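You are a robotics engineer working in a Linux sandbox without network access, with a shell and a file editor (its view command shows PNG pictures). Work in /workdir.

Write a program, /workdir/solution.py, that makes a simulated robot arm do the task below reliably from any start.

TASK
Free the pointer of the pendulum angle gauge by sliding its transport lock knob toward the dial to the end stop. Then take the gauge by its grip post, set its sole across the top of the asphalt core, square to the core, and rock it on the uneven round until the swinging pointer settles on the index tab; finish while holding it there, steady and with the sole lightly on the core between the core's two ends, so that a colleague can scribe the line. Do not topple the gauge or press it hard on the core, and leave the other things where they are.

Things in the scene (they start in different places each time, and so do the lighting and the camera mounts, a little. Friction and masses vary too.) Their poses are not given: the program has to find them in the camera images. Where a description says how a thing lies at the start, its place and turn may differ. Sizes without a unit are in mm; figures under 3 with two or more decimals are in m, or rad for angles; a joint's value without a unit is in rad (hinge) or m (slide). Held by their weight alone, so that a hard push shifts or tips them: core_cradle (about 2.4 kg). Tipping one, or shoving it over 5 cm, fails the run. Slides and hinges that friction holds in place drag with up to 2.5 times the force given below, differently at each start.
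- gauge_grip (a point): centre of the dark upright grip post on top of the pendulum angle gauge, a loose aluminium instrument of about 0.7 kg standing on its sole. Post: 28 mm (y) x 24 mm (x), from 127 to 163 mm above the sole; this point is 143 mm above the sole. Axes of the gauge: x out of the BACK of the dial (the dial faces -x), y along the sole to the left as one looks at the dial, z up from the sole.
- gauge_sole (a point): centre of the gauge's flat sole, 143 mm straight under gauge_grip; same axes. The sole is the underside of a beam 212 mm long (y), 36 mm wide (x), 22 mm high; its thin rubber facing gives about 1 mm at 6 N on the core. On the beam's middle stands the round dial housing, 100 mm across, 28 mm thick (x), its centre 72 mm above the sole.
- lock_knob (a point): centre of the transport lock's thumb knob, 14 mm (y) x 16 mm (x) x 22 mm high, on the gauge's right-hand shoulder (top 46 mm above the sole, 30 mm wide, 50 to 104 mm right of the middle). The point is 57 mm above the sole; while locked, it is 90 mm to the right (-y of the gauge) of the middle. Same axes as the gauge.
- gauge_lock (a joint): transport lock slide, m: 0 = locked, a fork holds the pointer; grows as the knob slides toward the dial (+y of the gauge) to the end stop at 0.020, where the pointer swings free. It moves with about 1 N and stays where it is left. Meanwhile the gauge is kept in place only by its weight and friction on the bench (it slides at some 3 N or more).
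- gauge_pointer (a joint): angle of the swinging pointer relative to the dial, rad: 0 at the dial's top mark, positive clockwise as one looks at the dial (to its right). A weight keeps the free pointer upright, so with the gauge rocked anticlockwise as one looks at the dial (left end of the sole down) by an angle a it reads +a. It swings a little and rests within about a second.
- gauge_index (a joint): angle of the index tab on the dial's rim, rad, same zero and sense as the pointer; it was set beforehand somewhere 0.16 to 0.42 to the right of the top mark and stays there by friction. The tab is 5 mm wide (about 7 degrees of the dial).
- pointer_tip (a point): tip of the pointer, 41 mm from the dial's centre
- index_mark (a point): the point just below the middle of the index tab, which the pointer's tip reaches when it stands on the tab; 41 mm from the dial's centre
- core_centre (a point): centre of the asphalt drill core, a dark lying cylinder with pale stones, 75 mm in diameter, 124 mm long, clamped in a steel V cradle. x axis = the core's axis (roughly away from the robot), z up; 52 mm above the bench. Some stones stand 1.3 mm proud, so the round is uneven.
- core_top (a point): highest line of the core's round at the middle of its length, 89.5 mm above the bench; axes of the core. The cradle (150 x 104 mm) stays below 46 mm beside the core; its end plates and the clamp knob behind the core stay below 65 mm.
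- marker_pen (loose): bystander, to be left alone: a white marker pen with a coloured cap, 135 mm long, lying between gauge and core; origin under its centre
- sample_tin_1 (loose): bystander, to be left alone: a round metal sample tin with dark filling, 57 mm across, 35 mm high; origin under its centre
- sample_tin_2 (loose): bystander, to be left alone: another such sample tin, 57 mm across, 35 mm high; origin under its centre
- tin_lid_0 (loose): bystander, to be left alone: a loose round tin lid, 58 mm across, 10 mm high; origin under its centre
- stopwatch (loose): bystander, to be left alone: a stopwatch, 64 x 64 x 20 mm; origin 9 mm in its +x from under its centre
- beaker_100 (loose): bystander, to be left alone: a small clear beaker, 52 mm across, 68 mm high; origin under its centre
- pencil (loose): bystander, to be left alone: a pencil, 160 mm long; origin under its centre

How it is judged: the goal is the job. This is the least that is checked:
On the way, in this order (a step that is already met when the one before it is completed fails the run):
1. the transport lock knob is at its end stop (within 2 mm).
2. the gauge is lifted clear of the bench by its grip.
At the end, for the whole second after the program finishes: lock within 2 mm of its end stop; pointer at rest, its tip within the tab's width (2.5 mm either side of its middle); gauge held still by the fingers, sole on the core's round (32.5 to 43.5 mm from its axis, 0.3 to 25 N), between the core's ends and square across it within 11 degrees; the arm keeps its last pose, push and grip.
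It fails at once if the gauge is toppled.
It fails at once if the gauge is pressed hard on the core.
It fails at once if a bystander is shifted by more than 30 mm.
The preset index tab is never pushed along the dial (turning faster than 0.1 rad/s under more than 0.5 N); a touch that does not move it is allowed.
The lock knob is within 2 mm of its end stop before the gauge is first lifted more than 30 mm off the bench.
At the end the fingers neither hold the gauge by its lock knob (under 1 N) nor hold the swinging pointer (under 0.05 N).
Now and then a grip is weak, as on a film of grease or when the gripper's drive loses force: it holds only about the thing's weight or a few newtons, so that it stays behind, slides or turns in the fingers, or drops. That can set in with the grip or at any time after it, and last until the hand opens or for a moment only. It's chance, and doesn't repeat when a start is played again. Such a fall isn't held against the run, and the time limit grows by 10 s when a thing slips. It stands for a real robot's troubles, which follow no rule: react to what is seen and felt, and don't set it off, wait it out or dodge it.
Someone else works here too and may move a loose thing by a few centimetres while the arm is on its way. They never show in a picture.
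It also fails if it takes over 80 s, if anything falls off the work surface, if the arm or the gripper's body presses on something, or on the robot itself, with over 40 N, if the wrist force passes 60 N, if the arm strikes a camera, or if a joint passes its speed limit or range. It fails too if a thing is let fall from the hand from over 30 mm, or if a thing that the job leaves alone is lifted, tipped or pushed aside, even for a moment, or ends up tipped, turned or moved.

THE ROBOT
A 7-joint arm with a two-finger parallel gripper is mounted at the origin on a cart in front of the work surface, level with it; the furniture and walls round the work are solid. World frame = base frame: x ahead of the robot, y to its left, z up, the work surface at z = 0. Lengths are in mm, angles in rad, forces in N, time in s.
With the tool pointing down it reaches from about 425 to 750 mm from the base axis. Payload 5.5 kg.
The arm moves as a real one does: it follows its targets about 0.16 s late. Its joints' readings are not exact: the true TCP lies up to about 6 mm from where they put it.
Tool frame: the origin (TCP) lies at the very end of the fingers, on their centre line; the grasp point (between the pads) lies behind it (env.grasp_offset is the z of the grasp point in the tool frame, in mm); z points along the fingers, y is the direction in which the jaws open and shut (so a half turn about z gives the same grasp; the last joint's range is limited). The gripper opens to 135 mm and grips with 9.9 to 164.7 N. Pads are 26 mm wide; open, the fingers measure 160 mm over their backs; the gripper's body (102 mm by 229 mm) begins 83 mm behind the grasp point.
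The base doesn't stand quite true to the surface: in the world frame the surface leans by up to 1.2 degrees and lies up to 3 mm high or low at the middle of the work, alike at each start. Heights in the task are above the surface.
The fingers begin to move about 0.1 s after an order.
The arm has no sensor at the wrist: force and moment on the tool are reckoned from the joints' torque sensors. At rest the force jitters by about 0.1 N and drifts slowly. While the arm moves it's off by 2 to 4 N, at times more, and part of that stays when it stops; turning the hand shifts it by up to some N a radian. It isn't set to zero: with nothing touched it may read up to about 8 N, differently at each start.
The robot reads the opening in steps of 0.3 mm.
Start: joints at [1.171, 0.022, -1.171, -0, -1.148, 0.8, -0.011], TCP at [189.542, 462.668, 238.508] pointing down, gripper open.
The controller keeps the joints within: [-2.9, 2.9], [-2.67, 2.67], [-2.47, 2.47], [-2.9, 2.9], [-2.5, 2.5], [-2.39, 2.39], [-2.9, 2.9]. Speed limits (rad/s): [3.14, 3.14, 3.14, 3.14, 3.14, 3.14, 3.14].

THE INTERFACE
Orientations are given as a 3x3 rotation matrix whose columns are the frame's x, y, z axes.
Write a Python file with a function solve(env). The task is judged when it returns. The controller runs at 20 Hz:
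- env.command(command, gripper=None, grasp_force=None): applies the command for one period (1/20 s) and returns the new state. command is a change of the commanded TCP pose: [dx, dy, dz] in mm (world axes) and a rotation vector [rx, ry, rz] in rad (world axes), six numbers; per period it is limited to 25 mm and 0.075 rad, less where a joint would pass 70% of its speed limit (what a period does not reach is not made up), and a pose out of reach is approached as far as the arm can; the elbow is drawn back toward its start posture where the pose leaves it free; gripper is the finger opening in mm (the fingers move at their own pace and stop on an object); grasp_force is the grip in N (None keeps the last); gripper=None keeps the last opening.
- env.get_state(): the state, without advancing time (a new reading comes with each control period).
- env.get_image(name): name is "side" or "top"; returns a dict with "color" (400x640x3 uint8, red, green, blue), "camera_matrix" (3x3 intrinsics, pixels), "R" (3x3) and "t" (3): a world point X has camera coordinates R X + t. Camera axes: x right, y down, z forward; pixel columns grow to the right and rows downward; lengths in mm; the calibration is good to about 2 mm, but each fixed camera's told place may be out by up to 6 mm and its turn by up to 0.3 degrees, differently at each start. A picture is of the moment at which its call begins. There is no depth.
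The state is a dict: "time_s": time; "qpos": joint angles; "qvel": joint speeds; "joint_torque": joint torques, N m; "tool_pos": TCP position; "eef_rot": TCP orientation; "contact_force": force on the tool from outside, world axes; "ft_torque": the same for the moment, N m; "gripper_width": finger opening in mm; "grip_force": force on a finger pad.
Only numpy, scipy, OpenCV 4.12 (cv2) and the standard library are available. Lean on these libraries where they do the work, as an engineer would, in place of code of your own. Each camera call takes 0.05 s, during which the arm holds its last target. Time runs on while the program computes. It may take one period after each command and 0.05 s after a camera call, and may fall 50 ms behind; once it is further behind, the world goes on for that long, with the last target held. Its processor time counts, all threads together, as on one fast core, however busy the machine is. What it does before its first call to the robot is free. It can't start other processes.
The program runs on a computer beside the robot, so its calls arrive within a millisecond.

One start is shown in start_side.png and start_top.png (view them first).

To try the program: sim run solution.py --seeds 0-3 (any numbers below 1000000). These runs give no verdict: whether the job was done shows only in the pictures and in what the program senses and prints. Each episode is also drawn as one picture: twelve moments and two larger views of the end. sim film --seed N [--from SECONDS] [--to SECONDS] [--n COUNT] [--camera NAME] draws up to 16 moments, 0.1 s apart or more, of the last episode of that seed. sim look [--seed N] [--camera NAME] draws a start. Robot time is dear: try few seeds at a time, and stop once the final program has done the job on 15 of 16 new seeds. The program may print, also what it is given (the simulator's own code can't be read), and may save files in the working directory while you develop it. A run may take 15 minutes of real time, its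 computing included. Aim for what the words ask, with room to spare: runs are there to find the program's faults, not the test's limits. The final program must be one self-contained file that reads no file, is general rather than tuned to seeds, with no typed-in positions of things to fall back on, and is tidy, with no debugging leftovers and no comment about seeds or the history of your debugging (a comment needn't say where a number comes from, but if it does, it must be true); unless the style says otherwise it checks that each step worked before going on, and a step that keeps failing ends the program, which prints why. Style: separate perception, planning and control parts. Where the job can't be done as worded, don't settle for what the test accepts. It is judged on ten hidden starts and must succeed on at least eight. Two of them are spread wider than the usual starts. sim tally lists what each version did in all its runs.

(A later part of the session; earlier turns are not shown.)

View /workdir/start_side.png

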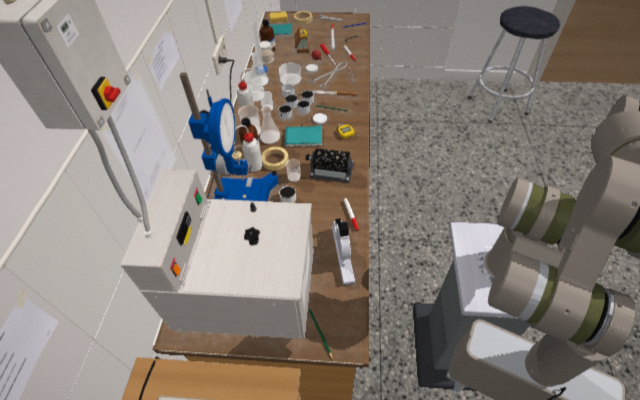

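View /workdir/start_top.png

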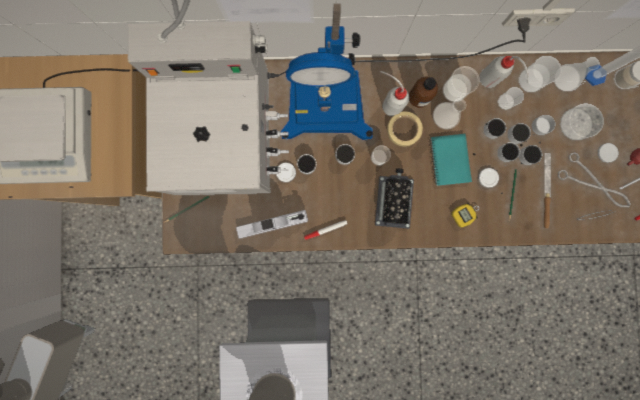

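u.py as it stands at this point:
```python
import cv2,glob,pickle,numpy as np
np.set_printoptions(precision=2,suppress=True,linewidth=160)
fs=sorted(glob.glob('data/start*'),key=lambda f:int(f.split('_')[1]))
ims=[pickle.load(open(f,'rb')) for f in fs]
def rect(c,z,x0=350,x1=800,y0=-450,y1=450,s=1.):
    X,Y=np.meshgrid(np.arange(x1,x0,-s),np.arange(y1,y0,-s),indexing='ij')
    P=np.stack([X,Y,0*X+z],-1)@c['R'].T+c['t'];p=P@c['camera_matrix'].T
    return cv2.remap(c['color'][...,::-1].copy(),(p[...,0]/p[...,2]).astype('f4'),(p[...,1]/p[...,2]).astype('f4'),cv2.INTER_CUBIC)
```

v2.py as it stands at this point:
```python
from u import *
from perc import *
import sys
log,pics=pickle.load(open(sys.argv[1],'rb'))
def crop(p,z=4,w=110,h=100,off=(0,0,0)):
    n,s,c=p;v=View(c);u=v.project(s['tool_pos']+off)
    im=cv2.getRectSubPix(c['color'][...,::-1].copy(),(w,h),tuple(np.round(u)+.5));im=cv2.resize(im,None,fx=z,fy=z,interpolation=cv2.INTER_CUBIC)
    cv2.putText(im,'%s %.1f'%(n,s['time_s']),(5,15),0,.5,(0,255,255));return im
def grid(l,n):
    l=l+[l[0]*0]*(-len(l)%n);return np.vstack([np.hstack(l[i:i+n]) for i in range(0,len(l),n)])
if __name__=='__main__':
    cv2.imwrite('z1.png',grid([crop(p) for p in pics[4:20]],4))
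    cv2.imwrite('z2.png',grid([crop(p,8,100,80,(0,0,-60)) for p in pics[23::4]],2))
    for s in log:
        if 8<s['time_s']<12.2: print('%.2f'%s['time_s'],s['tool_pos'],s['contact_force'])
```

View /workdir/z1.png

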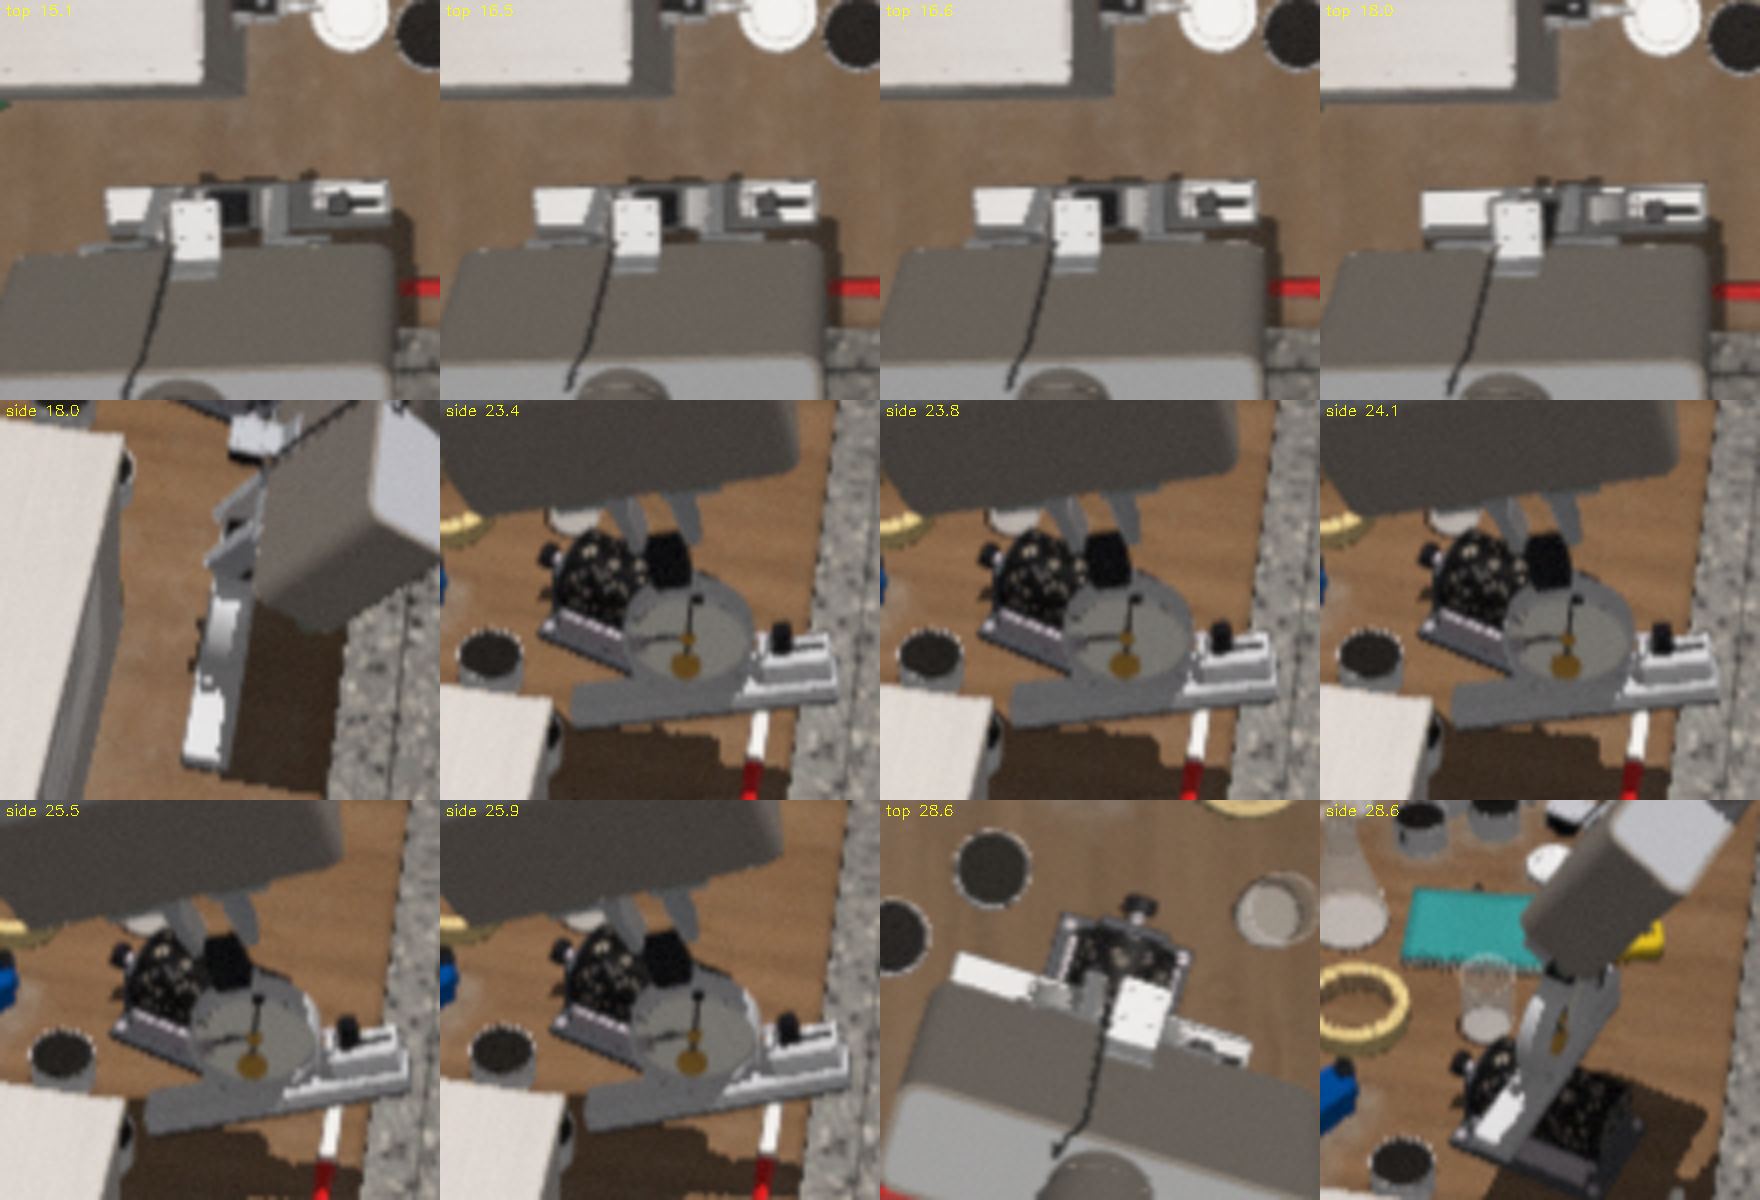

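```bash
cd /workdir; cat > t3.py <<'E'
from u import *
import sys
for f in (1493,1491,1494,1539,1542,1555,1563,1496):
  log,pics=pickle.load(open('data/run_%d.pkl'%f,'rb'))
  t=np.array([s['time_s'] for s in log]);F=np.array([s['contact_force'] for s in log]);P=np.array([s['tool_pos'] for s in log]);g=np.array([s['grip_force'] for s in log]);w=np.array([s['gripper_width'] for s in log])
  c=np.cumsum([s['cmd'][:3] for s in log],0)+[189.542, 462.668, 238.508]
  i=np.argmax(g>30)
  print(f,'Fz lift',F[i-8:i+30:2,2].round(1),'grip',g[i+3:].min().round(1),g[i+3:].max().round(1),np.unique(w[i+3:]))
  j=[k for k in range(i,len(t)) if P[k,1]<-200 and P[k,2]<234][0] if f!=1496 else None
  if j:
    print('  rock',(F[j:j+130:2,2]-F[j-3,2]).round(0).astype(int))
    print('  err ',((P-c)[j:j+130:2,2]*10).round(0).astype(int))
  k=[k for k in range(100,i) if P[k,2]<72]
  print('  stroke z',P[k[0]:k[-1]:3,2].round(0).astype(int),'\n  x',(P-c)[k[0]:k[-1]:3,0].round(0).astype(int),'\n  |dF|',np.linalg.norm(F[k[0]:k[-1]:3]-F[k[0]+6],axis=1).round(0).astype(int))
E
python3 t3.py; python3 - data/run_1555.pkl <<'E'
from v2 import *
o=[]
for f in (1493,1491,1494,1539,1542,1555,1563,1496):
  log,pics=pickle.load(open('data/run_%d.pkl'%f,'rb'))
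  p=[p for p in pics if p[1]['grip_force']>30][:2]
  o+=[crop(q,4,110,100,(0,20,-80)) for q in p]
cv2.imwrite('z1.png',grid(o,4))
E
```

View /workdir/z1.png

```text
1493 Fz lift [ -1.3  -1.   -1.   -1.1  -4.9  -3.6  -3.5  -3.6  -3.4 -10.6 -10.5  -9.8  -9.5  -9.5 -10.3 -10.2 -10.1 -10.   -9.2] grip 60.0 60.0 [27.65]
  rock [ 0  0  0  0  0  0  0  0  0 -1 -1  0  0  0  0  0  0  0  3  6  6  7  6  6  6  6  3  5  6  6  7  8  8  9  9 10 10 10  9  9 10 11 11 12 11 10  9  9  7  7  6  6  6
  5  5  5  5  5  6  5  3  1  0 -1 -1]
  err  [-13 -19 -16 -13  -4   3   6   7   8   8   8   8   8  10  10  10  10  10  13   7   7   7   7   8   8   9  11  11  11  11  11  12  12  12  11  11  11  11  10
  10   9   9   8   7   6   4   3   2   2   1   1   0   0   0   0   0  -1  -1  -3 -14 -30 -45 -54 -47 -29]
  stroke z [70 66 65 65 65 65 65 64 64 63 62 61 60 59 58 58 57 57 57 57 57 57 56 58 65] 
  x [ 0  0  0  0  0  0  0  1  1  1  0  0 -1 -1  0  0  0  0  0  0  1  2  1 -2 -2] 
  |dF| [0 1 0 0 0 1 2 2 4 3 4 2 3 3 2 2 5 4 4 4 4 2 1 2 1]
1491 Fz lift [ -4.5  -4.1  -3.8  -3.9  -4.2  -1.3  -1.2  -1.2  -6.3 -11.1  -9.7  -9.1  -9.5 -10.1 -11.  -11.6  -9.8 -10.5 -11.1] grip 60.0 60.0 [27.65]
  rock [-1 -1 -1  0  0 -1 -1 -1 -1 -1 -1 -1 -1 -1  0 -1 -1  0  4  6  6  6  6  6  2  2  3  4  5  5  6  8  8  9 10  9  9  9 10  9  9  9  9  9  7  7  6  5  5  4  3  3  2
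  1  2  1  1  1  1  1  1  2  1  2  2]
  err  [ -6 -15 -14 -10 -10  -7   1   5   6   7   7   7   7   6   6   7   9   8  11   3   3   3   4   4   6   7   9   9   9   9   9   8   8   8   7   7   6   5   5
   4   3   2   1   0  -1  -1  -2  -3  -3  -4  -3  -3  -2  -2   2   3   2   2  -5 -15 -30 -43 -46 -22 -10]
  stroke z [71 66 64 64 64 63 63 62 62 61 60 59 59 58 57 57 56 56 56 56 56 56 55 62 67] 
  x [ 0  0  0  0  0  0  0  0  0  0  0  0  0  0  0  0  0  0  0  0  0  0 -2  1  0] 
  |dF| [2 1 0 0 0 1 1 2 3 3 2 2 2 2 3 3 2 2 3 2 2 2 4 2 2]
1494 Fz lift [ -5.8  -5.6  -5.5  -5.5  -6.8  -6.2  -6.   -6.   -6.1 -13.  -13.3 -12.9 -12.8 -12.9 -14.  -14.4 -13.  -13.3 -13.8] grip 60.0 60.0 [27.65]
  rock [ 0  0  0  0  0  0 -1 -1  0 -1 -1 -1  0  2  5  7  6  7  7  6  7 12 10 10 11 10 11 12 13 12 12 12 11 11 11 10 11 10 10  9  9 10  9  9  9  8  8  8  8  8  7  7  7
  6  6  4  3  2 -1 -1 -1  0 -1 -1 -1]
  err  [ -7  -7  -5   4   7   8   8   8   8   8   8   7   7  11  15   7   7   7   7   7   7   6   7   6   6   6   5   5   4   4   4   3   3   3   2   2   2   2   2
   1   1   1   1   1   1   0   0   0   0   0  -1  -1  -1  -2  -7 -19 -34 -49 -53 -31 -15  -6  -5  -3   3]
  stroke z [72 68 67 67 67 66 65 65 64 63 62 62 61 60 60 59 59 59 59 59 59 59 59 58 64 71] 
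  x [0 0 0 0 0 0 0 0 0 0 0 0 0 0 0 0 0 0 0 1 1 1 1 0 0 0] 
  |dF| [1 0 0 1 1 1 1 1 1 2 1 2 3 3 3 3 2 4 4 5 5 5 0 1 2 1]
1539 Fz lift [-0.4 -0.3 -0.3 -0.3 -1.9 -0.5 -0.4 -0.5 -5.8 -6.4 -6.5 -6.4 -6.9 -7.7 -8.3 -9.6 -8.9 -8.  -6.3] grip 60.0 60.0 [27.65]
  rock [ 0  0  0  0  0 -1  0 -1 -1 -1 -1  0  1  3  5  5  6  5  5  5 10  8  9  9 10  9  9  9  9  8  8  8  8  7  7  6  7  6  8  6  7  6  4  4  4  3  3  3  2  2  1  1  2
  2  1  0 -1 -3 -2 -2 -2 -2 -2 -2 -2]
  err  [  7   7   7   7   7   7   7   7   7   7   7   7   9  13   7   7   7   8   8   8   7   7   7   7   6   5   4   4   3   3   3   2   2   1   1   1   0   0   0
  -1  -1  -2  -2  -2  -2  -2  -2  -2  -2  -1  -1  -1   0  -2 -13 -30 -46 -53 -26 -10  -1   4   6  12  17]
  stroke z [71 66 64 64 64 64 63 62 62 61 60 59 59 58 57 57 57 57 57 56 56 55 57 63 68] 
  x [ 0  0  0  0  0  0  0  0  0  0  0  0  0  0  0  0  1  1  1  0  0  0 -2  0 -1] 
  |dF| [1 1 0 0 1 1 1 3 3 4 4 4 4 3 3 4 5 4 4 5 4 2 2 2 2]
1542 Fz lift [ 2.7  2.8  2.7  2.6  3.9  2.6  0.1  0.2 -3.  -6.  -4.8 -4.3 -5.6 -5.4 -6.  -5.8 -5.1 -5.5 -4.9] grip 60.0 60.0 [27.65]
  rock [ 0  0  0  0 -1  0  0  1  1  1  1  5  7  7  7  7  8  3  3  5  5  5  6  7  8  9  9  9  9 11 11 11 11 11 11  9  9  9  7  7  7  6  5  4  4  3  3  4  5  5  4  4  2
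  0  0 -2 -1  0  0  0  0 -2  0  0  0]
  err  [  7   7   8   9  10  10  10  10  10  10  10  13   5   5   5   5   5   8   9   9   9  10  10  10  10  10  10  10  10   9   9   8   7   7   6   5   4   3   3
   2   2   1   1   1   1   2   2   2   1   1   0  -6 -20 -35 -51 -54 -38 -22 -13  -9  -5   1  11  16  21]
  stroke z [71 68 67 67 67 66 65 64 63 62 62 61 61 60 60 59 59 59 59 59 59 59 65] 
  x [ 0  0  0  0  0  0 -1 -1 -1 -1 -1 -1 -1 -1  0  0  0  0  0  0  2  3  2] 
  |dF| [1 0 0 1 1 1 2 3 4 4 4 3 3 2 2 3 5 4 5 5 3 3 4]
1555 Fz lift [ 0.1  0.5  0.4  0.3 -4.6 -1.8 -2.4 -3.2 -4.2 -8.3 -7.6 -5.8 -5.6 -5.3 -6.9 -7.4 -7.  -8.3 -7. ] grip 60.0 60.0 [27.65]
  rock [-1  0  0  0  0  0  1  1  1  1  0  1  2  5  6  6  7 14 17 17 28 26 19 15 14 13  9  8  5  1  0  0  0  0  0 -1 -1 -1  0  1  1  1  1  0  0 -1  0  1  1  1  1  0  0
  1  0  1  0  0  0  1  1  0  0  0  0]
  err  [  6   7   7   7   8   8   9   9  10  13  13  14  14  18  10  10   9   8   6   4   0 -12 -18 -20 -20 -20 -20 -20 -19 -17 -14  -7   0   4   6   7   9   9   9
   9   8   8   6   5   4   2   0  -2   0   3   3   2   2  -4 -13 -23 -30 -33 -29 -20  -9  -4  -2   3   8]
  stroke z [70 66 65 65 65 65 64 63 62 62 61 60 59 59 58 57 57 57 57 57 57 56 58 63 68] 
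  x [0 0 0 0 1 0 0 0 0 0 0 0 0 0 0 0 0 0 0 0 0 0 0 0 0] 
  |dF| [1 1 0 0 1 2 2 1 3 2 1 1 1 2 2 1 4 4 5 5 4 2 2 2 1]
1563 Fz lift [ -0.7  -0.5  -0.5  -1.1  -3.1  -1.8  -1.8  -1.9  -1.8 -10.1  -8.8  -8.8  -9.2  -9.8 -10.4 -10.5 -10.1  -9.7 -10. ] grip 60.0 60.0 [27.65]
  rock [-1  0  0  0  0  3  6  6  6  6  6  6  9  7  7  8  8  9  9 10 10 10 10 10 11 10 10  8  8  8  7  8  8  7  7  8  8  7  7  7  7  7  7  7  7  7  6  5  4  3  1  1  1
  0 -1  0  0  0  0  0 -1  0  1  0  0]
  err  [  6   8  10   9   9  12   6   6   6   7   7   7   7   8   8   8   7   7   7   6   6   6   5   5   4   4   4   3   3   3   3   2   2   2   1   1   0   0   0
  -1  -1  -2  -2  -3  -3  -5 -15 -29 -45 -57 -56 -38 -23 -15 -11  -4   5  11  17  23  29  35  41  29  15]
  stroke z [71 69 68 68 68 67 66 65 65 65 64 63 62 62 61 60 60 60 60 60 60 60 66] 
  x [ 0  0  0  0  1  1  0  0  1  1  1  1  1  0  0  0  0  0  0  0  0 -1 -1] 
  |dF| [1 1 0 0 2 2 1 2 3 3 4 4 4 4 4 3 2 2 3 3 1 3 1]
1496 Fz lift [ 1.4  1.2  1.2  1.5  0.6  2.9 -0.1 -0.8 -0.9 -6.2 -5.2 -5.1 -2.9 -1.2 -2.9 -4.3 -8.5 -7.9 -6.9] grip 54.7 60.1 [27.07 27.36 27.65]
  stroke z [71 67 66 66 65 64 64 64 64 64 63 62 61 60 59 58 58 58 58 57 57 57 58 65 70] 
  x [ 0  0  0  0  0  0  0  1  1  2  1  1  0  0  0  0  0  0  0  0  0  0 -2 -1 -1] 
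  |dF| [2 1 0 0 1 1 1 1 3 3 4 4 4 4 3 3 5 5 4 5 4 2 1 2 1]
```

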